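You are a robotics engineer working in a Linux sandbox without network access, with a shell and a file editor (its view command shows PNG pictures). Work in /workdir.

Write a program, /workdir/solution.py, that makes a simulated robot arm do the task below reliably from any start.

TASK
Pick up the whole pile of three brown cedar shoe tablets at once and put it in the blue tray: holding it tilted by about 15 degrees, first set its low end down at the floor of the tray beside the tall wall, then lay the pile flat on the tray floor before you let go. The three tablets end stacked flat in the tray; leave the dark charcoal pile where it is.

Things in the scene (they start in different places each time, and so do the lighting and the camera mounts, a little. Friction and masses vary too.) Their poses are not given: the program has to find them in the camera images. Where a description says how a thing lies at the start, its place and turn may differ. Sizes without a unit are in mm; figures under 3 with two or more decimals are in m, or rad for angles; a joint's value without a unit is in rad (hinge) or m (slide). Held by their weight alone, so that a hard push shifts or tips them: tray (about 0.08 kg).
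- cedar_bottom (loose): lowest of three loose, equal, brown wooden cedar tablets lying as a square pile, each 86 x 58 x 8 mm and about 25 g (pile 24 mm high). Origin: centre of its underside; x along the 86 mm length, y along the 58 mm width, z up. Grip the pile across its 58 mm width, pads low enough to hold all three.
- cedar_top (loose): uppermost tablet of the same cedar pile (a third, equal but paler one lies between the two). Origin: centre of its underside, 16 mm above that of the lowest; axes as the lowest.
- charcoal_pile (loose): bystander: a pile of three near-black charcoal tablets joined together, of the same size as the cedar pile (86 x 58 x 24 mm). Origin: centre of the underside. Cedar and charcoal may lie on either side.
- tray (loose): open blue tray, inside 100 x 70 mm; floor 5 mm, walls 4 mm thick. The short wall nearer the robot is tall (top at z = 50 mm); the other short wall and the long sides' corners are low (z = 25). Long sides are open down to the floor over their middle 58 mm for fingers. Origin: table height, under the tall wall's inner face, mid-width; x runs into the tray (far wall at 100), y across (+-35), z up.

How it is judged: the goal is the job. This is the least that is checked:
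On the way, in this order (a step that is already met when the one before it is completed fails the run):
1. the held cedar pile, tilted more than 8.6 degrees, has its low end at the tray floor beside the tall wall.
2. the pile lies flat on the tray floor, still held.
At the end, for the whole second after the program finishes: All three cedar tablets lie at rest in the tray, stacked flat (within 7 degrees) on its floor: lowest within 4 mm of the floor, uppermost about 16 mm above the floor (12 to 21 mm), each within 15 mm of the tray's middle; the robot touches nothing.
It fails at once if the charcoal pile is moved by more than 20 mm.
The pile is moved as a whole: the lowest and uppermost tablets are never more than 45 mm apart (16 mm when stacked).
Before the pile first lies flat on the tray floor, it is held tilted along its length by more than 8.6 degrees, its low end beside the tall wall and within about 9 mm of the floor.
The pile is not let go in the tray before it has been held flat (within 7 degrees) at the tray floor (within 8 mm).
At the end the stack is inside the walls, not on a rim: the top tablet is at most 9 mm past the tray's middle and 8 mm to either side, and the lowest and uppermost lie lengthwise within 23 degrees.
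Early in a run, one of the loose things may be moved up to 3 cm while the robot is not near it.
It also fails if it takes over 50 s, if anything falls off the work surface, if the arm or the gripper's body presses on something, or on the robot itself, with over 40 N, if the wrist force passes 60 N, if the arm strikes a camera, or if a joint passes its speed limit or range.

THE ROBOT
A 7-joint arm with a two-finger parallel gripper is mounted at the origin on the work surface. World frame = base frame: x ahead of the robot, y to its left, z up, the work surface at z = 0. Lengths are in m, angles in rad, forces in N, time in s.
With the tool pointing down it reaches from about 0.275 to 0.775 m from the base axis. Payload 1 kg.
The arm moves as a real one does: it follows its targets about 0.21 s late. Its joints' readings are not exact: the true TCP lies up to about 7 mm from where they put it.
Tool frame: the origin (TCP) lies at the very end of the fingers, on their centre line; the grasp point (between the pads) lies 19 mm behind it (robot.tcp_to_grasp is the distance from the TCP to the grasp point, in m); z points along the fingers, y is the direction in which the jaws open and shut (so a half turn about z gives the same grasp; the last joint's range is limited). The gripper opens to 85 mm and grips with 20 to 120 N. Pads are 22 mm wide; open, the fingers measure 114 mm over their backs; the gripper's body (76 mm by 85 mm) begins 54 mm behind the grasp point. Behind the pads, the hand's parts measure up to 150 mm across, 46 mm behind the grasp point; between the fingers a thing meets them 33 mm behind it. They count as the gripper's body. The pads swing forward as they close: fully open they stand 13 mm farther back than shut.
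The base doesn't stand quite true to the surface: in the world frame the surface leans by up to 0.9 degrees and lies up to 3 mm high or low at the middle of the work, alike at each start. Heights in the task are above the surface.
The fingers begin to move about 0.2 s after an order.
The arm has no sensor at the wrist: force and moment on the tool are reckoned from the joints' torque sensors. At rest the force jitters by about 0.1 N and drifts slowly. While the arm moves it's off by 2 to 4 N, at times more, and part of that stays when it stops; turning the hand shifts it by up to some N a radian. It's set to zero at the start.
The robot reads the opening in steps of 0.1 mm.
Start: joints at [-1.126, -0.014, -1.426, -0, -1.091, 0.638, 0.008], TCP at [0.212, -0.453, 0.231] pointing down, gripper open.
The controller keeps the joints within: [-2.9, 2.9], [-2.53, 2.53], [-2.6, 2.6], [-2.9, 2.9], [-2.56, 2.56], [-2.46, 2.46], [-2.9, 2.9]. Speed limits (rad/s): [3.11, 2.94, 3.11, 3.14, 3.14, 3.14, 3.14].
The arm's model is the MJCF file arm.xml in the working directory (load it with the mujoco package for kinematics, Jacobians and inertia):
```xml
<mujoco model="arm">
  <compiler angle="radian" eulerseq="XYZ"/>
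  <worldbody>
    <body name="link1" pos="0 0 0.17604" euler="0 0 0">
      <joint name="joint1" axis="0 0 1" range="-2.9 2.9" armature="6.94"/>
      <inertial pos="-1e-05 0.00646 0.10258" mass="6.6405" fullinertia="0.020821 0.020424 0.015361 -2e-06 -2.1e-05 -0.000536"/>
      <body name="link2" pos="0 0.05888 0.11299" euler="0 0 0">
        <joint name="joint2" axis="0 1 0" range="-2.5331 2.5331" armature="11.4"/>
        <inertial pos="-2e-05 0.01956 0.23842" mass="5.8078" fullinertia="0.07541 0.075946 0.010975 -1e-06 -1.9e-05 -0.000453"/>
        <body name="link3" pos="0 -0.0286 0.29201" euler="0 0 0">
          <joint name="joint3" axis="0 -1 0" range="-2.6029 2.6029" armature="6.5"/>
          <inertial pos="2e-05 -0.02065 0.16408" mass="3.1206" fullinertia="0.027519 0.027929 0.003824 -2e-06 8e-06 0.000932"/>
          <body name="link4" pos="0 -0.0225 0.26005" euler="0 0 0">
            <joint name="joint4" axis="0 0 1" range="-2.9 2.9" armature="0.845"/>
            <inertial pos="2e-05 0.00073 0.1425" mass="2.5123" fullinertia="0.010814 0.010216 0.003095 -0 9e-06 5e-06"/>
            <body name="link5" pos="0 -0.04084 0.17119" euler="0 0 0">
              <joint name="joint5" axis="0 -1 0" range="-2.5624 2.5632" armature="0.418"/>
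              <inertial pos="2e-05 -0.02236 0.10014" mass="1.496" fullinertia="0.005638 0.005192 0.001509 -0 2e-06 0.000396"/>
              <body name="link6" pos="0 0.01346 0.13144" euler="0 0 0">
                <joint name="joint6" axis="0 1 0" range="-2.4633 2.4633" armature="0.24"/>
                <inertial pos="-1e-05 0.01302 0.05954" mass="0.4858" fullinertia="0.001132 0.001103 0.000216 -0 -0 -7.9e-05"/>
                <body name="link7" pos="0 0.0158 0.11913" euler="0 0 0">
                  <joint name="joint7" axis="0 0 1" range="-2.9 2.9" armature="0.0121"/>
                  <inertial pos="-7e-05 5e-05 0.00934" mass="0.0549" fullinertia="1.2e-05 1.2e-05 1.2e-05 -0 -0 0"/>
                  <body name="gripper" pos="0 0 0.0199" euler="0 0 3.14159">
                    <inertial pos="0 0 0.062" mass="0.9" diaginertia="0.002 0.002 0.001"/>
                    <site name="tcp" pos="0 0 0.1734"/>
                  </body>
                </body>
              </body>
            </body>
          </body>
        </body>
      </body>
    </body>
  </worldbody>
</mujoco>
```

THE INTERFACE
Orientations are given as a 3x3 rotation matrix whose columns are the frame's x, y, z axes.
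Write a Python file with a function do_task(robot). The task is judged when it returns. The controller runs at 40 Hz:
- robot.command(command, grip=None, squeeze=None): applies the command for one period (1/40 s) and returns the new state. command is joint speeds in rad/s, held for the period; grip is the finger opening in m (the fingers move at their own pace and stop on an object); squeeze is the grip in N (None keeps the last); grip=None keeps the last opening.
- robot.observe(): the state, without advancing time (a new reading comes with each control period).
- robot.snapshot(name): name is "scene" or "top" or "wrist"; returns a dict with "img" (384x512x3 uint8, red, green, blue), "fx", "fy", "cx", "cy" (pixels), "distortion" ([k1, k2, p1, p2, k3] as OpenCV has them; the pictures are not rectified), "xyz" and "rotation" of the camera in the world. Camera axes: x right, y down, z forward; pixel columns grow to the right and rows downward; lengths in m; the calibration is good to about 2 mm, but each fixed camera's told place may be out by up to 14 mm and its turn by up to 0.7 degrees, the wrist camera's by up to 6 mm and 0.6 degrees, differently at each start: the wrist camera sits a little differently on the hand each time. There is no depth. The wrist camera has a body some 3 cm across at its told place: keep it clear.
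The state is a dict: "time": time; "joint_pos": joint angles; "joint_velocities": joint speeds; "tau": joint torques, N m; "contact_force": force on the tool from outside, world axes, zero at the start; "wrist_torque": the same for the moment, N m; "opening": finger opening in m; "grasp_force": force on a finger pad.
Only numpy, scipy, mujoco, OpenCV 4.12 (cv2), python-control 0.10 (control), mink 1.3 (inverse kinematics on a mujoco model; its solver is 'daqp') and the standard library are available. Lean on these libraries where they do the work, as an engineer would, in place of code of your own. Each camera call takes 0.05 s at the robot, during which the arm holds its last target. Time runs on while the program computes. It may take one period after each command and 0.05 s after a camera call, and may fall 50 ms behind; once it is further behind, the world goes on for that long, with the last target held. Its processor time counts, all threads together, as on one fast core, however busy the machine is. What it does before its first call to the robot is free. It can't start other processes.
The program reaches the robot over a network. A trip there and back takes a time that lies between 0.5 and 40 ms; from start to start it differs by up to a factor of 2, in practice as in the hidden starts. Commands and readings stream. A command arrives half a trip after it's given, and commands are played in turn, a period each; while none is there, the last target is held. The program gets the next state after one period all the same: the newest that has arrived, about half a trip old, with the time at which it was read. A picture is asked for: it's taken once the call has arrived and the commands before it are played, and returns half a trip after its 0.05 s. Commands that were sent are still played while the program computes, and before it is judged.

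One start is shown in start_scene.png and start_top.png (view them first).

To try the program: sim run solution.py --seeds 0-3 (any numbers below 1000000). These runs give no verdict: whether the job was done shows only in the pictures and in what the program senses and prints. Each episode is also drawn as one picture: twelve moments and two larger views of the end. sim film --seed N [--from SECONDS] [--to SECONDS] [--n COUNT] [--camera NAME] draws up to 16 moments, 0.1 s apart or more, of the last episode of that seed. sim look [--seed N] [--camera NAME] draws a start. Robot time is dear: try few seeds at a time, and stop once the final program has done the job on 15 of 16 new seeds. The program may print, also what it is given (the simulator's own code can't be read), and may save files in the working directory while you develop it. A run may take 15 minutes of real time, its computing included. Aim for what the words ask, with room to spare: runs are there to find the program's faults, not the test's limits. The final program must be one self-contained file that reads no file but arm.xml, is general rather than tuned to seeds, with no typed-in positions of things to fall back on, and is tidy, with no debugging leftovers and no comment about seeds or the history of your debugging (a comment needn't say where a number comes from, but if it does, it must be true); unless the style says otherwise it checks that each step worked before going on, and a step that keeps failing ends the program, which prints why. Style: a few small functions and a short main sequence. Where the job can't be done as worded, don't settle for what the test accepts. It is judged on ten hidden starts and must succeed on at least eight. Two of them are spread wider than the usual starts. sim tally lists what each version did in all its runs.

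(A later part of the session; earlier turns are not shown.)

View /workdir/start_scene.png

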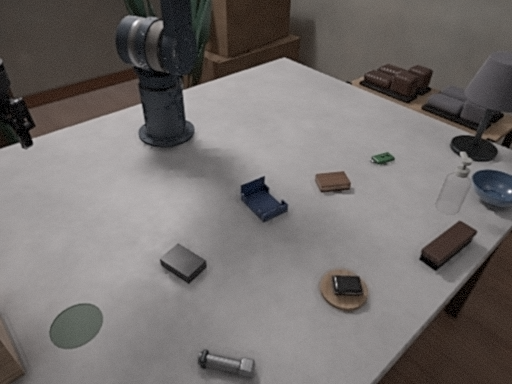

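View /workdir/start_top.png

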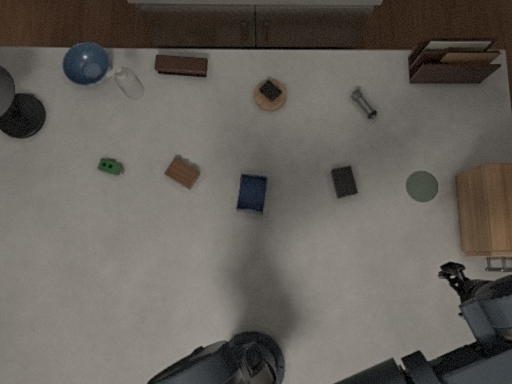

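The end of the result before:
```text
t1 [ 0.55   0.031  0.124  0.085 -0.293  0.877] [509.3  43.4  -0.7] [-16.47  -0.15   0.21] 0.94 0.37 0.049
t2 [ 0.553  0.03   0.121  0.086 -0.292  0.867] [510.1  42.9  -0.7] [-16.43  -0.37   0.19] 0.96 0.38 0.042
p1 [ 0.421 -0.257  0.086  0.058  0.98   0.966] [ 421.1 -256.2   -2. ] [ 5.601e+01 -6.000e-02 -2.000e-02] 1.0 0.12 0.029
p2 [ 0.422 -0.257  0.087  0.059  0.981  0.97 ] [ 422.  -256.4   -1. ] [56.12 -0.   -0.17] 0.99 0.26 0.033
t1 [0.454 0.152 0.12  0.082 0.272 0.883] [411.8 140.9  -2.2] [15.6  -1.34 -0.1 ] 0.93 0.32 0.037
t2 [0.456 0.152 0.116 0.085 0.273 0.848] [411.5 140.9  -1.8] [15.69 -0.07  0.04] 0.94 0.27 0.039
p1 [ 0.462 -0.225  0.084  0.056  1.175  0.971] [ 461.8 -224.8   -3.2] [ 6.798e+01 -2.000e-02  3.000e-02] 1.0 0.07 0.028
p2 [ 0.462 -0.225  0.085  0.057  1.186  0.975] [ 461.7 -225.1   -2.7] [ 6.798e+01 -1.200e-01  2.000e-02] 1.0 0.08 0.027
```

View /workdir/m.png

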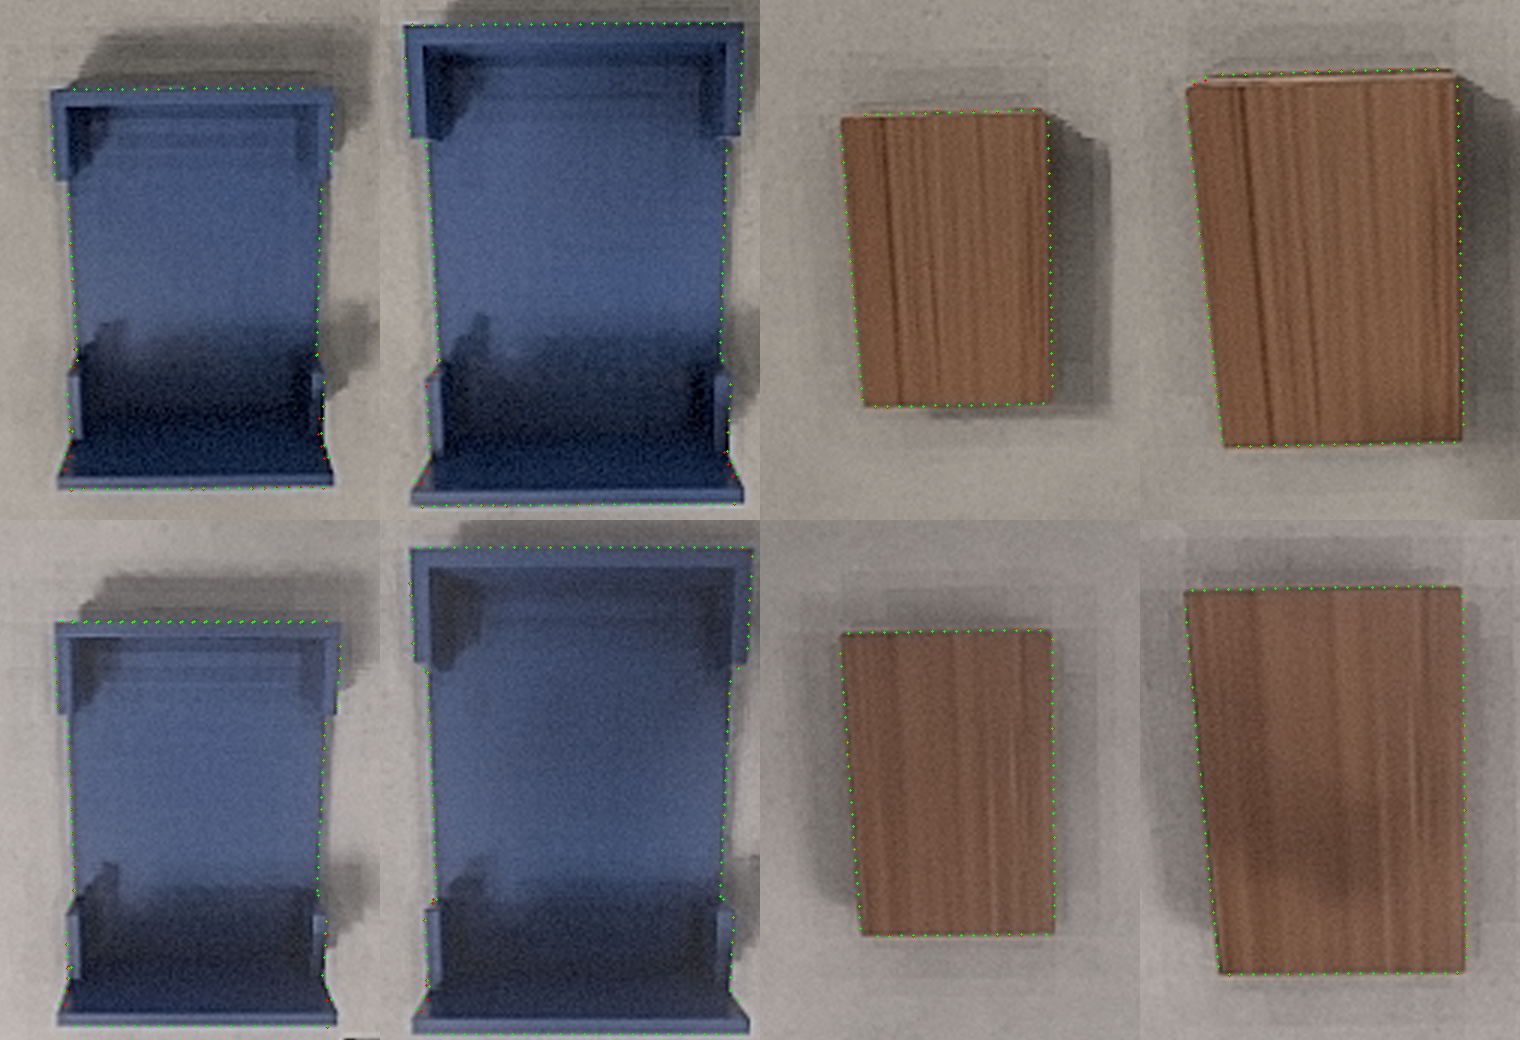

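```bash
cd /workdir; cat > solution.py <<'E'
"""Put the pile of cedar tablets in the blue tray, low end first.

The top camera finds the pile and the tray roughly; the wrist camera places them by their
outlines. The held pile is measured with that same camera, so the error of its mount cancels.
Heights are found by touch. Poses are 4x4 matrices with z up; lengths are in m.
"""
import itertools
from collections import namedtuple

import cv2
import mink
import mujoco
import numpy as np
from scipy.ndimage import map_coordinates
from scipy.optimize import least_squares
from scipy.spatial.transform import Rotation

DT = 1 / 40
REACH = (0.275, 0.775)
TRIES = 3

PILE_LENGTH, PILE_WIDTH = 0.086, 0.058
TRAY_FLOOR = 0.005
TILT = np.radians(15)
WALL_GAP_TILTED = 0.0105    # low edge to tall wall; the tilted pile's top overhangs it by 6 mm
WALL_GAP_FLAT = 0.008

OPEN = 0.078
TIP_SETBACK = 0.010         # finger ends behind the TCP at that opening
TIP_SWING = 0.0057          # their advance while closing from there onto the pile
TIP_CLEARANCE = 0.0015      # finger ends above the underside of the held pile
RELEASE = 0.070
SQUEEZE = 70.0
TOUCH_FORCE = 3.0


class Failure(Exception):
    """A step did not work."""


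def require(condition, why):
    if not condition:
        raise Failure(why)


def pose(x=0.0, y=0.0, z=0.0, yaw=0.0, pitch=0.0, roll=0.0):
    matrix = np.eye(4)
    matrix[:3, :3] = Rotation.from_euler("ZYX", [yaw, pitch, roll]).as_matrix()
    matrix[:3, 3] = x, y, z
    return matrix


def coordinates(matrix):
    """The inverse of pose()."""
    return np.r_[matrix[:3, 3], Rotation.from_matrix(matrix[:3, :3]).as_euler("ZYX")]


def between(a, b):
    """Pose b in the frame of pose a."""
    return np.linalg.solve(a, b)


def box(x_mm, y_mm, z_mm):
    return np.array(list(itertools.product(x_mm, y_mm, z_mm))) / 1000


# hue: +1 for redder than the table, -1 for bluer. The origin is the centre of the underside.
Thing = namedtuple("Thing", "name hue size boxes")
PILE = Thing("cedar pile", 1, (PILE_LENGTH, PILE_WIDTH), [box((-43, 43), (-29, 29), (0, 24))])
TRAY = Thing("tray", -1, (0.108, 0.078), [
    box((-54, 54), (-39, 39), (0, 5)),
    box((-54, -50), (-39, 39), (0, 50)),
    box((50, 54), (-39, 39), (0, 25)),
    *(box(x, y, (0, 25)) for x in ((-50, -29), (29, 50)) for y in ((-39, -35), (35, 39)))])
TALL_WALL_FOOT = pose(-0.050, 0, TRAY_FLOOR)
LOW_EDGE = pose(-PILE_LENGTH / 2)
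UPRIGHT = pose(roll=np.pi)


# ---------------------------------------------------------------- vision

def intrinsics(shot):
    return np.array([[shot["fx"], 0, shot["cx"]], [0, shot["fy"], shot["cy"]], [0, 0, 1]])


def project(shot, where, points):
    """Pixels of points given in the frame `where`."""
    seen = (points @ where[:3, :3].T + where[:3, 3] - shot["xyz"]) @ shot["rotation"]
    zero = np.zeros(3)
    return cv2.projectPoints(seen, zero, zero, intrinsics(shot), shot["distortion"])[0][:, 0]


def on_plane(shot, pixels, z):
    """World x, y at which the pixels' rays reach height z."""
    flat = cv2.undistortPoints(np.float64(pixels), intrinsics(shot), shot["distortion"])[:, 0]
    rays = np.c_[flat, np.ones(len(flat))] @ shot["rotation"].T
    return (shot["xyz"] + rays * (z - shot["xyz"][2]) / rays[:, 2:])[:, :2]


def red_and_blue(shot):
    """The two channels, smoothed and scaled so that the table is 1 in both."""
    image = cv2.GaussianBlur(np.float32(shot["img"]) + 4, (0, 0), 0.8)
    image /= np.median(image[:240:4, ::4], axis=(0, 1))
    return image[..., 0], image[..., 2]


def patches(shot, thing):
    """Patches of the thing's colour, as (centre, yaw, misfit of size and shape)."""
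    red, blue = red_and_blue(shot)
    mask = np.uint8(thing.hue * np.log(red / blue) > 0.25)
    for contour in cv2.findContours(mask, cv2.RETR_LIST, cv2.CHAIN_APPROX_NONE)[0]:
        if cv2.contourArea(contour, oriented=True) > -100:    # a speck or a hole
            continue
        rim = np.float32(on_plane(shot, contour, 0.024))
        centre, sides, degrees = cv2.minAreaRect(rim)
        misfit = np.abs(np.log(np.sort(sides)[::-1] / thing.size)).sum()
        misfit += 1 - cv2.contourArea(rim) / np.prod(sides)
        yield np.array(centre), np.radians(degrees + 90 * (sides[0] < sides[1])), misfit


def nearest_turn(yaw, reference, period):
    return reference + (yaw - reference + period / 2) % period - period / 2


def spot(robot, thing):
    """Rough pose from the top camera, x pointing away from the robot."""
    found = [patch for patch in patches(robot.snapshot("top"), thing)
             if REACH[0] < np.linalg.norm(patch[0]) < REACH[1] and patch[2] < 0.7]
    require(found, f"the top camera shows no {thing.name} within reach")
    (x, y), yaw, _ = min(found, key=lambda patch: patch[2])
    return pose(x, y, 0, nearest_turn(yaw, np.arctan2(y, x), np.pi))


def outline(shot, thing, where, held):
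    """Points on the thing's silhouette, with their outward normals in the picture."""
    points, normals, covers = [], [], []
    for corners in thing.boxes:
        pixels = np.float32(project(shot, where, corners))
        hull = cv2.convexHull(pixels, returnPoints=False)[:, 0]
        covers.append(pixels[hull])
        for i, j in zip(hull, np.roll(hull, -1)):
            du, dv = pixels[j] - pixels[i]
            length = np.hypot(du, dv)
            for along in np.arange(3, length - 3, 4):
                points.append(corners[i] + (corners[j] - corners[i]) * along / length)
                normals.append([dv / length, -du / length])
    points, normals = np.array(points), np.array(normals)
    outside = project(shot, where, points) + 1.5 * normals
    keep = np.all((outside > 4) & (outside < np.array(shot["img"].shape[1::-1]) - 5), axis=1)
    keep &= [all(cv2.pointPolygonTest(c, tuple(p), False) < 0 for c in covers) for p in outside]
    if held is not None:
        cover = cv2.convexHull(np.float32(project(shot, held, PILE.boxes[0])))
        keep &= [cv2.pointPolygonTest(cover, tuple(p), True) < -6 for p in outside]
    require(keep.sum() >= 20, f"too little of the {thing.name} is in view")
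    return points[keep], normals[keep]


def edges(colour, pixels, normals, span):
    """Where the colour falls off fastest along each normal, and whether it does so clearly."""
    steps = np.arange(-span, span + 0.1, 0.25)
    lines = pixels[:, None] + steps[:, None] * normals[:, None]
    profile = map_coordinates(colour, [lines[..., 1], lines[..., 0]], order=1, mode="nearest")
    fall = profile[:, :-6] - profile[:, 6:]
    peak = np.maximum(fall - 0.7 * fall.max(axis=1, keepdims=True), 1e-9)
    offset = peak @ steps[3:-3] / peak.sum(axis=1)
    return pixels + offset[:, None] * normals, fall.max(axis=1) > 0.03


def fit(shot, thing, guess, held=None, least=0.7):
    """Shift and turn `guess` until the share `least` of the outline lies on colour edges."""
    red, blue = red_and_blue(shot)
    colour = thing.hue * (red - blue)
    for span in (14, 7, 3):
        points, normals = outline(shot, thing, guess, held)
        found, clear = edges(colour, project(shot, guess, points), normals, span)

        def gaps(change):
            return clear * ((project(shot, guess @ pose(*change), points) - found) * normals).sum(1)

        best = least_squares(gaps, np.zeros(4), loss="cauchy", f_scale=span / 5,
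                             x_scale=[1, 1, 1, 20], max_nfev=12)
        guess = guess @ pose(*best.x)
    matched = np.mean(clear & (np.abs(best.fun) < 1.2))
    require(matched >= least, f"only {matched:.0%} of the {thing.name}'s outline matches")
    return guess


# ---------------------------------------------------------------- motion

class Arm:
    """Moves a frame fixed to the hand (`tool`, given in the TCP frame) along straight lines."""

    def __init__(self, robot):
        model = mujoco.MjModel.from_xml_path("arm.xml")
        self.robot, self.state, self.tool = robot, robot.observe(), UPRIGHT
        self.ordered = mink.Configuration(model, self.state["joint_pos"])
        self.sensed = mink.Configuration(model)
        self.task = mink.FrameTask("tcp", "site", 1.0, 0.3, lm_damping=1e-3)
        self.posture = mink.PostureTask(model, cost=[0, 0, 0, 3e-3, 3e-3, 0, 0], gain=0.02)
        self.posture.set_target(self.ordered.q)
        self.limits = [mink.ConfigurationLimit(model, min_distance_from_limits=0.05),
                       mink.VelocityLimit(model, {f"joint{i}": 2.3 for i in range(1, 8)})]

    def tool_pose(self, configuration):
        return configuration.get_transform_frame_to_world("tcp", "site").as_matrix() @ self.tool

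    def where(self):
        self.sensed.update(self.state["joint_pos"])
        return self.tool_pose(self.sensed)

    def step(self, goal):
        self.task.set_target(mink.SE3.from_matrix(goal @ np.linalg.inv(self.tool)))
        speeds = mink.solve_ik(self.ordered, [self.task, self.posture], DT, "daqp",
                               damping=1e-6, limits=self.limits)
        self.ordered.integrate_inplace(speeds, DT)
        self.state = self.robot.command(speeds)

    def wait(self, seconds, **fingers):
        for _ in range(round(seconds / DT)):
            self.state = self.robot.command(np.zeros(7), **fingers)

    def move(self, goal, seconds=0.7):
        start = coordinates(self.tool_pose(self.ordered))
        change = coordinates(goal) - start
        seconds = max(seconds, np.linalg.norm(change[:3]) / 0.25, np.linalg.norm(change[3:]) / 0.9)
        for t in np.linspace(0, 1, round(seconds / DT) + 1)[1:]:
            self.step(pose(*start + change * t ** 3 * (10 - 15 * t + 6 * t ** 2)))

    def look_from(self, goal):
        self.move(goal)
        self.wait(0.6)
        require(np.linalg.norm(between(goal, self.where())[:3, 3]) < 0.01,
                "the arm did not reach its viewpoint")
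        return self.robot.snapshot("wrist")

    def touch_down(self, goal, doubt, what):
        """Sink towards `goal` until touching within `doubt` of it; rest there; return the pose."""
        height = self.tool_pose(self.ordered)[2, 3] - goal[2, 3]
        forces, heights = [], []
        while len(forces) < 12 or forces[-1] - np.median(forces[-40:-6]) < TOUCH_FORCE:
            require(height > -doubt - 0.004, f"{what} was not felt")
            if len(forces) >= 12:
                height -= DT * np.clip(3 * (height - doubt), 0.005, 0.03)
            self.step(pose(z=height) @ goal)
            forces.append(self.state["contact_force"][2])
            heights.append(self.where()[2, 3] - goal[2, 3])
        contact = pose(z=heights[-1]) @ goal
        self.move(contact, 0.1)
        require(heights[-1] < doubt, f"something was met {heights[-1] * 1000:.0f} mm above {what}")
        return contact


# ---------------------------------------------------------------- the job

def retry(step, *args):
    for _ in range(TRIES - 1):
        try:
            return step(*args)
        except Failure as why:
            print(f"trying again: {why}")
    return step(*args)


def locate(arm, thing, guess, view, holding=False):
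    """Find the thing with the wrist camera from `view` (in its frame), following it if it moved."""
    def look():
        nonlocal guess
        shot = arm.look_from(guess @ view)
        found = [patch for patch in patches(shot, thing)
                 if np.linalg.norm(patch[0] - guess[:2, 3]) < 0.08]
        require(found, f"the wrist camera shows no {thing.name}")
        centre, yaw, _ = min(found, key=lambda patch: patch[2])
        guess = pose(*centre, 0, nearest_turn(yaw, coordinates(guess)[3], np.pi / 2))
        return fit(shot, thing, guess, held_pile(arm) if holding else None)

    return retry(look)


def held_pile(arm):
    return arm.where() @ np.linalg.inv(LOW_EDGE)


def back_off(arm):
    arm.move(pose(z=0.07) @ arm.where(), 1.0)


def grasp(arm, rough):
    """Close the fingers on the pile, their ends just above the table; return the pile's pose."""
    arm.wait(DT, grip=OPEN, squeeze=SQUEEZE)
    pile = locate(arm, PILE, rough, pose(-0.02, 0, 0.13))
    pile = fit(arm.look_from(pile @ pose(-0.01, 0, 0.05)), PILE, pile)
    try:
        arm.move(pile @ pose(z=0.028))
        table = arm.touch_down(pile @ pose(z=-TIP_SETBACK), 0.009, "the table")
        arm.move(table @ pose(z=TIP_SWING + TIP_CLEARANCE), 0.4)
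        arm.wait(0.4)
        arm.wait(1.2, grip=0.0)
        require(holds_pile(arm), f"the fingers closed to {arm.state['opening'] * 1000:.0f} mm")
    except Failure:
        arm.wait(0.6, grip=OPEN)
        back_off(arm)
        raise
    return pile


def holds_pile(arm):
    return abs(arm.state["opening"] - PILE_WIDTH) < 0.004 and arm.state["grasp_force"] > 10


def lift(arm, pile):
    """Lift the pile, check that all of it came, and make its low edge the arm's tool frame."""
    in_hand = between(arm.where(), pile)
    raised = pose(z=0.05) @ arm.where()
    arm.move(raised, 0.9)
    shot = arm.look_from(raised @ pose(-0.07, 0, 0.08))
    require(holds_pile(arm), "the pile slipped out of the fingers")
    require(not any(np.linalg.norm(centre - pile[:2, 3]) < 0.025 and misfit < 0.7
                    for centre, _, misfit in patches(shot, PILE)), "a tablet stayed on the table")
    held = fit(shot, PILE, arm.where() @ in_hand, least=0.5)
    arm.tool = arm.tool @ between(arm.where(), held) @ LOW_EDGE


def set_low_end_down(arm, rough):
    """Rest the tilted pile's low edge on the floor by the tall wall; return the tray's pose."""
    tray = locate(arm, TRAY, rough, pose(-0.135, 0, 0.18), holding=True)
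    tilted = TALL_WALL_FOOT @ pose(WALL_GAP_TILTED, pitch=-TILT)
    shot = arm.look_from(tray @ pose(-0.035, 0, 0.06) @ tilted)
    tray = fit(shot, TRAY, tray, held_pile(arm))
    try:
        arm.move(tray @ pose(z=0.05) @ tilted)
        arm.wait(0.2)
        contact = arm.touch_down(tray @ tilted, 0.006, "the tray floor")
    except Failure:
        back_off(arm)
        raise
    arm.wait(0.4)
    return contact @ np.linalg.inv(tilted)


def lay_flat(arm, tray):
    """Swing the pile down about its low edge and seat it on the floor."""
    flat = tray @ TALL_WALL_FOOT @ pose(WALL_GAP_FLAT)
    arm.move(pose(z=0.0015) @ flat, 2.0)
    arm.touch_down(flat, 0.004, "the tray floor")
    arm.wait(0.5)
    require(holds_pile(arm), "the pile slipped out of the fingers")


def let_go(arm, tray):
    """Open, withdraw, and check that the pile lies in the middle of the tray."""
    arm.wait(0.9, grip=RELEASE)
    require(arm.state["opening"] > RELEASE - 0.004, "the fingers did not open")
    back_off(arm)
    shot = arm.look_from(tray @ pose(-0.085, 0, 0.10))
    tray = fit(shot, TRAY, tray, least=0.5)
    pile = fit(shot, PILE, tray @ pose(z=TRAY_FLOOR))
    x, y, z = between(tray, pile)[:3, 3] - [0, 0, TRAY_FLOOR]
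    place = f"{x * 1000:.1f} mm along, {y * 1000:.1f} mm across, {z * 1000:.1f} mm up"
    require(abs(x) < 0.008 and abs(y) < 0.007 and abs(z) < 0.005, f"the pile lies off: {place}")
    print(f"done: the pile lies in the tray, from the middle of its floor {place}")


def do_task(robot):
    cv2.setNumThreads(1)
    arm = Arm(robot)
    try:
        rough_pile, rough_tray = retry(spot, robot, PILE), retry(spot, robot, TRAY)
        pile = retry(grasp, arm, rough_pile)
        lift(arm, pile)
        tray = retry(set_low_end_down, arm, rough_tray)
        lay_flat(arm, tray)
        let_go(arm, tray)
    except Failure as why:
        print(f"stopped: {why}")
E
cat > dev/wrap.py <<'E'

import pickle
_do=do_task; _fit=fit; _td=Arm.touch_down; _G={}
def fit(shot,thing,guess,held=None,least=.7):
    _G['fits'].append([shot,thing.name,guess,held,None])
    r=_fit(shot,thing,guess,held,least); _G['fits'][-1][-1]=r
    c=coordinates(r); g=coordinates(between(guess,r))
    print(f"{_G['r'].observe()['time']:.1f} fit",thing.name,(c[:3]*1e3).round(1),np.degrees(c[3]).round(1),'d',(g[:3]*1e3).round(1),np.degrees(g[3]).round(2))
    return r
def _touch(s,goal,doubt,what):
    r=_td(s,goal,doubt,what); print(f"{s.state['time']:.1f} touch",what,round((r[2,3]-goal[2,3])*1e3,1),'xy err',(between(goal,s.where())[:2,3]*1e3).round(1),'tool',(s.tool[:3,3]*1e3).round(1),s.state['opening'],s.state['grasp_force']); return r
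Arm.touch_down=_touch
class _R:
    def __init__(s,r): s.r=r; s.log=[]; s.shots=[]
    def observe(s): return s.r.observe()
    def snapshot(s,n): c=s.r.snapshot(n); s.shots.append(c); return c
    def command(s,v,**k): st=s.r.command(v,**k); s.log.append((st,v)); return st
def do_task(robot):
    r=_R(robot); _G['r']=r; _G['fits']=[]
    try: _do(r)
    finally:
        n=f"dev/log_{int(r.shots[0]['xyz'][0]*1e5)}.pkl"; print(n); pickle.dump((r.log,r.shots,_G['fits']),open(n,'wb'))
E
cat solution.py dev/wrap.py > dev/run.py; sim run dev/run.py --seeds 0-1
```

```text
seed 0: ran (30.08 s)
  peaks (forces smoothed over 0.04 s; joint_speed as a share of its limit): {'wrist_N': 12.23, 'joint_speed': 0.67}
  printed:
    3.1 fit cedar pile [ 420.7 -256.4   -3.2] 56.1 d [-1.1  0.6 -3.2] 0.4
    4.5 fit cedar pile [ 421.9 -256.6   -2.2] 56.1 d [ 0.5 -1.1  1. ] 0.01
    9.1 touch the table 0.0 xy err [0. 0.] tool [0. 0. 0.] 0.07798200000000001 1.8220265535637736
    13.4 fit cedar pile [ 384.4 -315.5  128.3] 56.3 d [ 0.  -1.6  0.2] 0.22
    15.7 fit tray [560.7  12.5  -0.8] -16.5 d [ 1.7  1.7 -0.8] 0.15
    17.1 fit tray [560.7  11.5  -1.7] -16.5 d [ 0.3 -1.  -0.9] -0.07
    22.0 touch the tray floor -0.5 xy err [0.1 0. ] tool [-42.8   0.7  -1.6] 0.056703 76.76173500716686
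    25.0 touch the tray floor 1.9 xy err [0.4 0.1] tool [-42.8   0.7  -1.6] 0.056703 76.55987866222858
    28.8 fit tray [5.607e+02 1.210e+01 4.000e-01] -16.5 d [-0.1  0.6  2.6] 0.07
    28.8 fit cedar pile [560.5  11.9   5.5] -16.6 d [-0.2 -0.2  0.2] -0.11
    done: the pile lies in the tray, from the middle of its floor -0.2 mm along, -0.2 mm across, 0.2 mm up
    dev/log_27271.pkl
seed 1: ran (29.78 s)
  peaks (forces smoothed over 0.04 s; joint_speed as a share of its limit): {'wrist_N': 12.08, 'joint_speed': 0.57}
  printed:
    2.3 fit cedar pile [ 462.1 -223.7   -3.2] -112.1 d [-0.6  0.2 -3.2] -0.29
    3.6 fit cedar pile [ 462.7 -222.5   -3.8] -112.0 d [-1.3  0.1 -0.6] 0.03
    8.0 touch the table 2.1 xy err [0.  0.6] tool [0. 0. 0.] 0.07798200000000001 2.384786771144718
    12.2 fit cedar pile [ 494.8 -159.8  127.9] -112.0 d [-0.6  6.2  1.5] 0.05
    15.3 fit tray [481.9 144.6  -1.8] 15.7 d [ 0.1  0.4 -1.8] 0.06
    16.7 fit tray [482.4 144.5  -2.1] 15.5 d [ 0.4 -0.2 -0.3] -0.16
    21.8 touch the tray floor -1.7 xy err [-0.3 -0.2] tool [-43.8  -5.2  -1. ] 0.056703 76.18895821273327
    24.7 touch the tray floor 2.3 xy err [ 0.9 -0. ] tool [-43.8  -5.2  -1. ] 0.056703 76.75416491925716
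    28.5 fit tray [482.4 144.7  -0.5] 15.7 d [0.  0.2 3.3] 0.13
    28.5 fit cedar pile [487.1 146.    4.1] 15.5 d [ 4.9 -0.  -0.4] -0.16
    done: the pile lies in the tray, from the middle of its floor 4.9 mm along, -0.0 mm across, -0.4 mm up
    dev/log_24520.pkl
seed 0 drawn, picture: /workdir/pics/film_6_0.png
seed 1 drawn, picture: /workdir/pics/film_6_1.png
2 run
```

View /workdir/pics/film_6_1.png

```bash
cd /workdir; cat > dev/show.py <<'E'
import sys,pickle; sys.path.insert(0,'.')
from solution import *
rows=[]
for f in sys.argv[1:]:
    log,shots,fits=pickle.load(open(f'dev/log_{f}.pkl','rb')); ims=[]
    for shot,name,g,held,r in fits[-6:]:
        th=PILE if name==PILE.name else TRAY
        im=np.ascontiguousarray(shot['img'][...,::-1]); w=g if r is None else r
        for u in project(shot,w,outline(shot,th,w,held)[0]): cv2.circle(im,tuple(np.int32(u+.5)),0,(0,255,0) if r is not None else (0,0,255),-1)
        ims.append(im[:,96:416])
    ims+=[ims[0]*0]*(6-len(ims)); rows.append(np.hstack(ims))
cv2.imwrite('m.png',np.vstack(rows))
E
cat > dev/trace.py <<'E'
import sys,pickle; sys.path.insert(0,'.')
from solution import *
log,shots,fits=pickle.load(open(f'dev/log_{sys.argv[1]}.pkl','rb'))
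m=mujoco.MjModel.from_xml_path('arm.xml'); c=mink.Configuration(m)
for s,v in log[::int(sys.argv[4])]:
    if float(sys.argv[2])<s['time']<float(sys.argv[3]):
        c.update(s['joint_pos']); T=c.get_transform_frame_to_world('tcp','site').as_matrix()@UPRIGHT; k=coordinates(T)
        print(f"{s['time']:.2f}",(k[:3]*1e3).round(1),np.degrees(k[3:]).round(1),s['contact_force'].round(1),(T[:3,:3].T@s['wrist_torque']).round(2),round(s['opening']*1e3,1),round(s['grasp_force']))
E
python dev/show.py 27271 24520; python dev/trace.py 24520 7.2 10.5 3;echo; python dev/trace.py 24520 20.8 26.5 3
```

View /workdir/m.png

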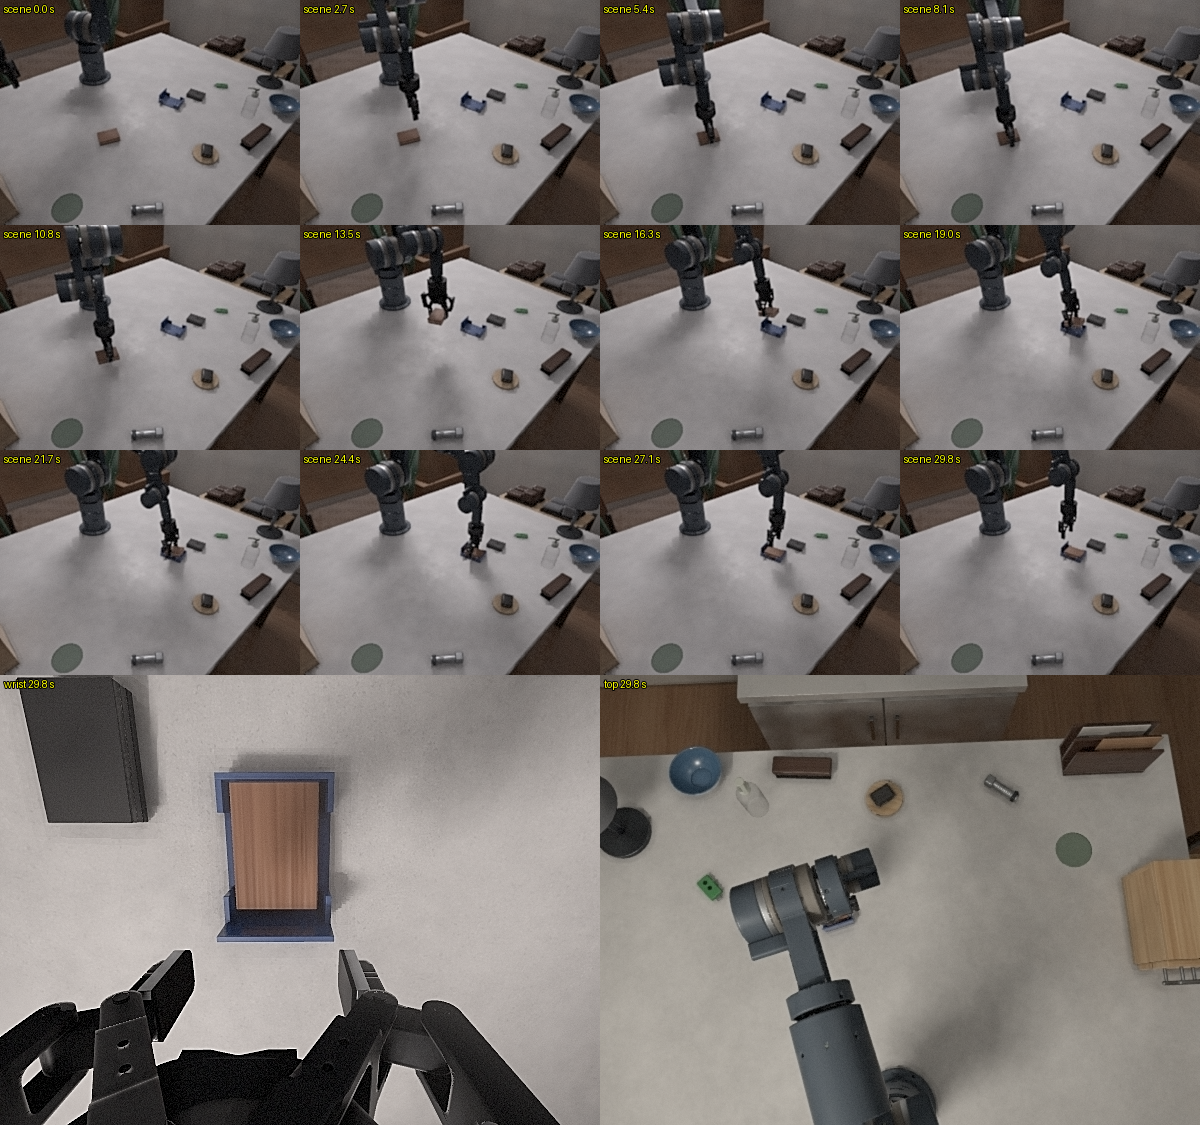

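```text
7.21 [ 462.5 -222.3   -9.1] [-112.    0.   -0.] [-3.2 -0.6  0.5] [-0.08 -0.09 -0.18] 78.0 0
7.28 [ 462.4 -222.3   -9.5] [-112.    0.   -0.] [-3.4 -0.5  0.4] [-0.09 -0.08 -0.2 ] 78.0 0
7.36 [ 462.4 -222.3   -9.9] [-112.    0.   -0.] [-3.6 -0.8  0.8] [-0.11 -0.11 -0.19] 78.0 0
7.43 [ 462.4 -222.3  -10.3] [-112.    0.   -0.] [-3.8 -0.6  0.5] [-0.1  -0.09 -0.22] 78.0 0
7.51 [ 462.4 -222.3  -10.7] [-112.    0.   -0.] [-4.1 -0.3  0.7] [-0.11 -0.1  -0.25] 78.0 0
7.58 [ 462.5 -222.4  -10.9] [-112.    0.   -0.] [-4.  -0.2  0.7] [-0.11 -0.1  -0.25] 78.0 0
7.66 [ 462.9 -222.5  -11. ] [-112.    0.    0.] [-3.3 -0.6  0.3] [-0.08 -0.07 -0.18] 78.0 0
7.73 [ 463.1 -222.6  -11.2] [-1.12e+02 -0.00e+00  1.00e-01] [-2.8 -0.2  0.8] [-0.09 -0.08 -0.17] 78.0 0
7.81 [ 463.2 -222.7  -11.5] [-1.12e+02 -0.00e+00  1.00e-01] [-2.7 -0.3  1.1] [-0.09 -0.12 -0.16] 78.0 0
7.88 [ 463.2 -222.7  -11.7] [-1.12e+02 -0.00e+00  1.00e-01] [-2.7 -0.5  6.7] [-0.32 -0.09 -0.14] 78.0 3
7.96 [ 463.2 -222.7  -11.7] [-1.12e+02  0.00e+00  1.00e-01] [-3.5 -0.4  5.5] [-0.42 -0.08 -0.15] 78.0 2
8.03 [ 463.2 -222.7  -11.7] [-1.12e+02  0.00e+00  1.00e-01] [-3.2 -0.5  5. ] [-0.37 -0.1  -0.14] 78.0 2
8.11 [ 463.2 -222.7  -11.7] [-112.    0.    0.] [-3.  -0.5  4.8] [-0.31 -0.1  -0.13] 78.0 2
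8.18 [ 463.2 -222.7  -11.7] [-112.    0.    0.] [-2.4 -0.7  4.7] [-0.2  -0.12 -0.14] 78.0 2
8.26 [ 463.2 -222.7  -11.7] [-112.    0.    0.] [-2.3 -0.9  2.6] [-0.06 -0.12 -0.15] 78.0 1
8.33 [ 462.6 -222.4  -11.3] [-1.12e+02  0.00e+00 -1.00e-01] [-2.1 -0.8  0.4] [-0.05 -0.09 -0.09] 78.0 0
8.41 [ 462.  -222.1   -9.5] [-112.     0.    -0.2] [-3.4  0.5 -0.3] [-0.09  0.   -0.23] 78.0 0
8.48 [ 462.6 -222.4   -7.3] [-1.12e+02  0.00e+00 -1.00e-01] [-3.  -0.1  0.7] [-0.09 -0.08 -0.2 ] 78.0 0
8.56 [ 463.2 -222.7   -5.6] [-112.    0.    0.] [-3.6 -0.1  0.4] [-0.1  -0.07 -0.23] 78.0 0
8.63 [ 463.4 -222.8   -4.8] [-1.12e+02 -0.00e+00  1.00e-01] [-3.8  0.3  0.4] [-0.09 -0.05 -0.27] 78.0 0
8.71 [ 463.3 -222.7   -4.4] [-1.12e+02 -0.00e+00  1.00e-01] [-3.7 -0.2  0.1] [-0.1  -0.05 -0.23] 78.0 0
8.78 [ 463.3 -222.7   -4.3] [-1.12e+02 -0.00e+00  1.00e-01] [-3.6  0.3 -0.1] [-0.09 -0.01 -0.25] 78.0 0
8.86 [ 463.3 -222.7   -4.2] [-1.12e+02 -0.00e+00  1.00e-01] [-3.8  0.1  0.3] [-0.1  -0.07 -0.25] 78.0 0
8.93 [ 463.3 -222.7   -4.1] [-1.12e+02 -0.00e+00  1.00e-01] [-3.9  0.   0.1] [-0.1  -0.04 -0.26] 78.0 0
9.01 [ 463.3 -222.7   -4. ] [-1.12e+02 -0.00e+00  1.00e-01] [-3.8  0.1 -0.1] [-0.09 -0.02 -0.25] 72.3 0
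9.08 [ 463.2 -222.7   -4. ] [-1.12e+02 -0.00e+00  1.00e-01] [-3.7  0.3  0.4] [-0.14 -0.04 -0.24] 61.7 0
9.16 [ 463.5 -222.9   -3.3] [-1.12e+02 -0.00e+00  1.00e-01] [-2.6 -0.8  0.7] [-0.05 -0.11 -0.16] 56.7 75
9.23 [ 463.5 -223.    -3.3] [-1.12e+02 -0.00e+00  1.00e-01] [-3.  -0.1 -0.1] [-0.09 -0.08 -0.19] 56.7 75
9.31 [ 463.5 -223.    -3.3] [-1.12e+02 -0.00e+00  1.00e-01] [-3.4  0.5 -0.7] [-0.1  -0.04 -0.23] 56.7 75
9.38 [ 463.5 -223.    -3.3] [-1.12e+02 -0.00e+00  1.00e-01] [-3.3  0.3 -0.3] [-0.09 -0.05 -0.23] 56.7 75
9.46 [ 463.5 -223.    -3.3] [-1.12e+02 -0.00e+00  1.00e-01] [-3.3  0.3 -0.6] [-0.09 -0.05 -0.23] 56.7 75
9.53 [ 463.5 -223.    -3.3] [-1.12e+02 -0.00e+00  1.00e-01] [-3.3  0.3 -0.5] [-0.1  -0.06 -0.23] 56.7 75
9.61 [ 463.5 -223.    -3.3] [-1.12e+02 -0.00e+00  1.00e-01] [-3.3  0.4 -0.4] [-0.1  -0.06 -0.23] 56.7 75
9.68 [ 463.5 -223.    -3.3] [-1.12e+02 -0.00e+00  1.00e-01] [-3.3  0.4 -0.4] [-0.1  -0.06 -0.23] 56.7 75
9.76 [ 463.5 -223.    -3.3] [-1.12e+02 -0.00e+00  1.00e-01] [-3.3  0.4 -0.4] [-0.1  -0.07 -0.23] 56.7 75
9.83 [ 463.5 -223.    -3.3] [-1.12e+02 -0.00e+00  1.00e-01] [-3.3  0.4 -0.3] [-0.1  -0.07 -0.24] 56.7 75
9.91 [ 463.5 -223.    -3.3] [-1.12e+02 -0.00e+00  1.00e-01] [-3.4  0.3 -0.3] [-0.1  -0.06 -0.24] 56.7 75
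9.98 [ 463.5 -223.    -3.3] [-1.12e+02 -0.00e+00  1.00e-01] [-3.4  0.4 -0.4] [-0.09 -0.06 -0.24] 56.7 75
10.06 [ 463.5 -223.    -3.3] [-1.12e+02 -0.00e+00  1.00e-01] [-3.4  0.3 -0.4] [-0.1  -0.05 -0.23] 56.7 75
10.13 [ 463.5 -223.    -3.3] [-1.12e+02 -0.00e+00  1.00e-01] [-3.4  0.3 -0.3] [-0.1  -0.07 -0.24] 56.7 75
10.21 [ 463.4 -223.    -3.1] [-1.12e+02 -0.00e+00  1.00e-01] [-3.  -0.2 -1.1] [-0.06 -0.02 -0.18] 56.7 75
10.28 [ 463.  -222.8   -1.8] [-112.   -0.    0.] [-3.3 -0.2 -1.1] [-0.08 -0.03 -0.2 ] 56.7 75
10.36 [ 462.5 -222.6    1.1] [-112.   -0.   -0.] [-2.5 -0.4 -1.5] [-0.05  0.   -0.15] 56.7 75
10.43 [ 461.8 -222.2    5.5] [-1.12e+02 -0.00e+00 -1.00e-01] [-2.9  0.4 -0.9] [-0.08 -0.03 -0.22] 56.7 75

20.86 [486.9 140.1  15.7] [ 15.5 -15.    0.1] [0.4 4.8 0.4] [0.09 0.11 0.41] 56.7 75
20.93 [486.9 140.1  15.3] [ 15.5 -15.    0.1] [0.5 5.2 0.5] [0.09 0.11 0.43] 56.7 75
21.01 [486.9 140.1  14.9] [ 15.5 -15.    0.1] [1.  5.5 0.6] [0.1  0.1  0.46] 56.7 75
21.08 [486.8 140.1  14.5] [ 15.5 -15.    0.1] [0.8 4.9 0.7] [0.08 0.09 0.41] 56.7 75
21.16 [486.8 140.1  14.1] [ 15.5 -15.    0.1] [1.3 4.9 0.2] [0.1  0.13 0.42] 56.7 75
21.23 [486.8 140.1  13.8] [ 15.5 -15.    0.1] [1.4 5.2 0.3] [0.1  0.11 0.44] 56.7 75
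21.31 [486.8 140.1  13.4] [ 15.5 -15.    0.1] [1.2 5.8 0.4] [0.12 0.11 0.5 ] 56.7 75
21.38 [486.8 140.1  13. ] [ 15.5 -15.    0.1] [0.8 5.6 0.7] [0.1  0.08 0.48] 56.7 75
21.46 [486.8 140.1  12.6] [ 15.5 -15.    0.1] [0.6 6.  0.9] [0.12 0.07 0.51] 56.7 75
21.53 [486.8 140.1  12.3] [ 15.5 -15.    0.1] [1.  6.2 1. ] [0.11 0.06 0.53] 56.7 75
21.61 [486.8 140.1  11.9] [ 15.5 -15.    0.1] [1.2 5.9 1.1] [0.11 0.05 0.5 ] 56.7 75
21.68 [486.9 140.1  11.6] [ 15.5 -15.1   0.1] [0.1 5.5 5. ] [0.11 0.11 0.48] 56.7 76
21.76 [487.  140.1  11.5] [ 15.5 -15.1   0.1] [-0.5  5.6  6.8] [0.13 0.25 0.51] 56.7 76
21.83 [487.2 140.2  11.6] [ 15.5 -15.1   0.1] [0.  6.3 5.1] [0.13 0.15 0.56] 56.7 76
21.91 [487.2 140.2  11.7] [ 15.5 -15.1   0.1] [0.  6.2 3.6] [0.13 0.11 0.54] 56.7 76
21.98 [487.2 140.2  11.7] [ 15.5 -15.1   0.1] [0.  6.2 3.2] [0.14 0.12 0.53] 56.7 76
22.06 [487.2 140.2  11.7] [ 15.5 -15.1   0.1] [0.1 6.2 2.9] [0.14 0.11 0.53] 56.7 76
22.13 [487.2 140.2  11.7] [ 15.5 -15.1   0.1] [0.2 6.2 2.5] [0.13 0.12 0.53] 56.7 76
22.21 [487.2 140.2  11.7] [ 15.5 -15.1   0.1] [0.2 6.1 2.3] [0.13 0.12 0.52] 56.7 76
22.28 [487.3 140.2  11.8] [ 15.5 -15.1   0.1] [0.4 6.  2.2] [0.11 0.09 0.52] 56.7 76
22.36 [487.3 140.2  11.8] [ 15.5 -15.1   0.1] [0.4 6.2 1.7] [0.11 0.09 0.53] 56.7 76
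22.43 [487.4 140.3  12. ] [ 15.5 -15.1   0.1] [0.1 6.2 0.7] [0.11 0.09 0.53] 56.7 76
22.51 [487.9 140.4  12.4] [ 15.5 -15.1   0.1] [0.3 6.  1.5] [0.09 0.04 0.51] 56.7 76
22.58 [488.6 140.6  12.8] [ 15.5 -15.1   0.1] [0.4 6.8 1.4] [0.12 0.03 0.57] 56.7 76
22.66 [488.2 140.5  12.6] [ 15.5 -14.9   0.1] [0.3 6.6 0.9] [0.13 0.07 0.56] 56.7 76
22.73 [487.9 140.4  12.2] [ 15.5 -14.5   0.1] [1.1 6.2 0.2] [0.13 0.12 0.54] 56.7 76
22.81 [487.7 140.3  11.7] [ 15.5 -14.    0.1] [1.2 6.3 0.6] [0.11 0.08 0.53] 56.7 75
22.88 [487.6 140.3  11.2] [ 15.5 -13.4   0.1] [1.5 7.  1.1] [0.12 0.02 0.59] 56.7 75
22.96 [487.6 140.3  10.8] [ 15.5 -12.8   0. ] [1.  7.1 1. ] [0.13 0.03 0.6 ] 56.7 75
23.03 [487.6 140.   10.3] [ 15.5 -12.    0. ] [-0.2  7.2  1.1] [ 0.13 -0.    0.63] 56.7 75
23.11 [487.6 140.1   9.7] [ 15.5 -11.1   0. ] [0.7 6.3 0.7] [0.11 0.02 0.54] 56.7 75
23.18 [487.5 140.2   9. ] [ 15.5 -10.2   0.1] [0.9 7.  0.1] [0.14 0.05 0.59] 56.7 75
23.26 [487.4 140.3   8.4] [15.5 -9.2  0.1] [1.5 6.1 0.1] [0.12 0.02 0.51] 56.7 75
23.33 [487.4 140.3   7.7] [15.5 -8.2  0.1] [0.7 5.9 0.1] [0.12 0.03 0.49] 56.7 75
23.41 [487.3 140.3   7. ] [15.5 -7.2  0.1] [ 1.9  6.1 -0.4] [0.14 0.03 0.52] 56.7 75
23.48 [487.2 140.3   6.3] [15.5 -6.2  0.1] [0.9 6.6 0.8] [ 0.12 -0.06  0.56] 56.7 76
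23.56 [487.2 140.3   5.7] [15.5 -5.2  0.1] [ 1.5  6.9 -0.2] [0.17 0.01 0.58] 56.7 76
23.63 [487.1 140.3   5.1] [15.5 -4.3  0.1] [1.8 6.4 0.7] [ 0.13 -0.08  0.53] 56.7 76
23.71 [487.  140.3   4.5] [15.5 -3.4  0.1] [2.5 6.3 0.7] [ 0.14 -0.07  0.53] 56.7 76
23.78 [486.9 140.3   4. ] [15.5 -2.6  0.1] [2.3 6.3 0.8] [ 0.14 -0.06  0.51] 56.7 76
23.86 [486.8 140.3   3.6] [15.5 -2.   0.1] [2.4 5.7 1.2] [ 0.14 -0.07  0.47] 56.7 76
23.93 [486.7 140.2   3.2] [15.5 -1.4  0.1] [2.6 6.5 1. ] [ 0.17 -0.05  0.54] 56.7 76
24.01 [486.6 140.2   3. ] [15.5 -1.   0.1] [2.  6.9 1.7] [ 0.18 -0.05  0.57] 56.7 76
24.08 [486.5 140.2   2.7] [15.5 -0.7  0.1] [1.8 5.6 1.1] [0.19 0.02 0.46] 56.7 76
24.16 [486.5 140.2   2.6] [15.5 -0.4  0.1] [1.5 6.3 3.1] [ 0.19 -0.11  0.52] 56.7 76
24.23 [486.5 140.2   2.6] [15.5 -0.3  0.1] [1.3 6.4 3.5] [ 0.21 -0.13  0.55] 56.7 76
24.31 [486.5 140.2   2.6] [15.5 -0.2  0.1] [1.2 6.4 4.2] [ 0.21 -0.18  0.54] 56.7 76
24.38 [486.5 140.2   2.6] [15.5 -0.2  0.1] [1.4 6.6 4.3] [ 0.23 -0.24  0.55] 56.7 76
24.46 [486.4 140.2   2.6] [15.5 -0.2  0.1] [1.5 6.5 4.7] [ 0.23 -0.27  0.55] 56.7 76
24.53 [486.4 140.2   2.6] [15.5 -0.2  0.1] [1.6 6.6 5.2] [ 0.23 -0.3   0.55] 56.7 76
24.61 [486.4 140.2   2.6] [15.5 -0.2  0.1] [1.5 6.4 6.9] [ 0.27 -0.25  0.56] 56.7 76
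24.68 [486.4 140.2   2.6] [15.5 -0.1  0.1] [0.8 6.3 9.3] [ 0.31 -0.13  0.58] 56.7 77
24.76 [486.4 140.2   2.6] [15.5 -0.1  0.1] [0.9 6.4 7.9] [ 0.3  -0.16  0.57] 56.7 77
24.83 [486.4 140.2   2.6] [15.5 -0.1  0.1] [1.8 6.6 7.1] [ 0.28 -0.32  0.56] 56.7 76
24.91 [486.4 140.2   2.6] [15.5 -0.1  0.1] [2.3 7.  6.8] [ 0.32 -0.41  0.56] 56.7 76
24.98 [486.3 140.1   2.6] [15.5 -0.1  0.1] [2.3 7.1 6.7] [ 0.35 -0.4   0.55] 56.7 76
25.06 [486.2 140.1   2.6] [15.5 -0.1  0.1] [2.4 7.2 6.5] [ 0.35 -0.4   0.55] 56.7 76
25.13 [486.2 140.1   2.6] [15.5 -0.1  0.1] [2.6 7.3 6.7] [ 0.35 -0.42  0.57] 56.7 76
25.21 [486.2 140.1   2.6] [15.5 -0.1  0.1] [2.6 7.3 6.9] [ 0.35 -0.44  0.58] 56.7 76
25.28 [486.2 140.1   2.6] [15.5 -0.1  0.1] [2.7 7.4 6.9] [ 0.35 -0.45  0.58] 56.7 76
25.36 [486.2 140.1   2.6] [15.5 -0.1  0.1] [2.6 7.4 6.8] [ 0.35 -0.43  0.58] 56.7 76
25.43 [486.2 140.1   2.6] [15.5 -0.1  0.1] [2.7 7.4 6.9] [ 0.35 -0.45  0.59] 56.7 76
25.51 [485.6 139.9   2.5] [15.5  0.   0.1] [ 1.4  6.9 -0.6] [ 0.16 -0.04  0.58] 66.1 0
25.58 [485.6 139.9   2.5] [15.5  0.   0.1] [ 2.1  7.  -0.1] [ 0.16 -0.07  0.58] 70.0 0
25.66 [485.6 139.9   2.5] [15.5  0.   0.1] [ 2.   6.7 -0.3] [ 0.15 -0.06  0.57] 70.0 0
25.73 [485.6 139.9   2.5] [15.5  0.   0.1] [ 2.3  6.7 -0.3] [ 0.15 -0.07  0.57] 70.0 0
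25.81 [485.6 139.9   2.5] [15.5  0.   0.1] [ 2.2  6.9 -0.2] [ 0.15 -0.08  0.57] 70.0 0
25.88 [485.6 139.9   2.5] [15.5  0.   0.1] [ 2.2  6.8 -0.3] [ 0.14 -0.06  0.57] 70.0 0
25.96 [485.6 139.9   2.5] [15.5  0.   0.1] [ 2.2  6.9 -0.3] [ 0.15 -0.07  0.58] 70.0 0
26.03 [485.6 139.9   2.5] [15.5  0.   0.1] [ 2.2  6.8 -0.2] [ 0.14 -0.07  0.59] 70.0 0
26.11 [485.6 139.9   2.5] [15.5  0.   0.1] [ 2.2  6.8 -0.3] [ 0.14 -0.07  0.57] 70.0 0
26.18 [485.6 139.9   2.5] [15.5  0.   0.1] [ 2.2  6.8 -0.4] [ 0.16 -0.06  0.58] 70.0 0
26.26 [485.6 139.9   2.5] [15.5  0.   0.1] [ 2.3  6.9 -0.4] [ 0.16 -0.06  0.58] 70.0 0
26.33 [485.5 139.9   2.5] [15.5  0.   0.1] [ 2.4  6.9 -0.4] [ 0.15 -0.07  0.58] 70.0 0
26.41 [484.9 139.7   2.6] [15.5  0.1  0.1] [ 1.6  5.7 -1. ] [ 0.14 -0.02  0.49] 70.0 0
26.48 [484.4 139.6   4.1] [15.5  0.2  0.1] [ 1.7  6.3 -1.4] [0.15 0.   0.52] 70.0 0
```

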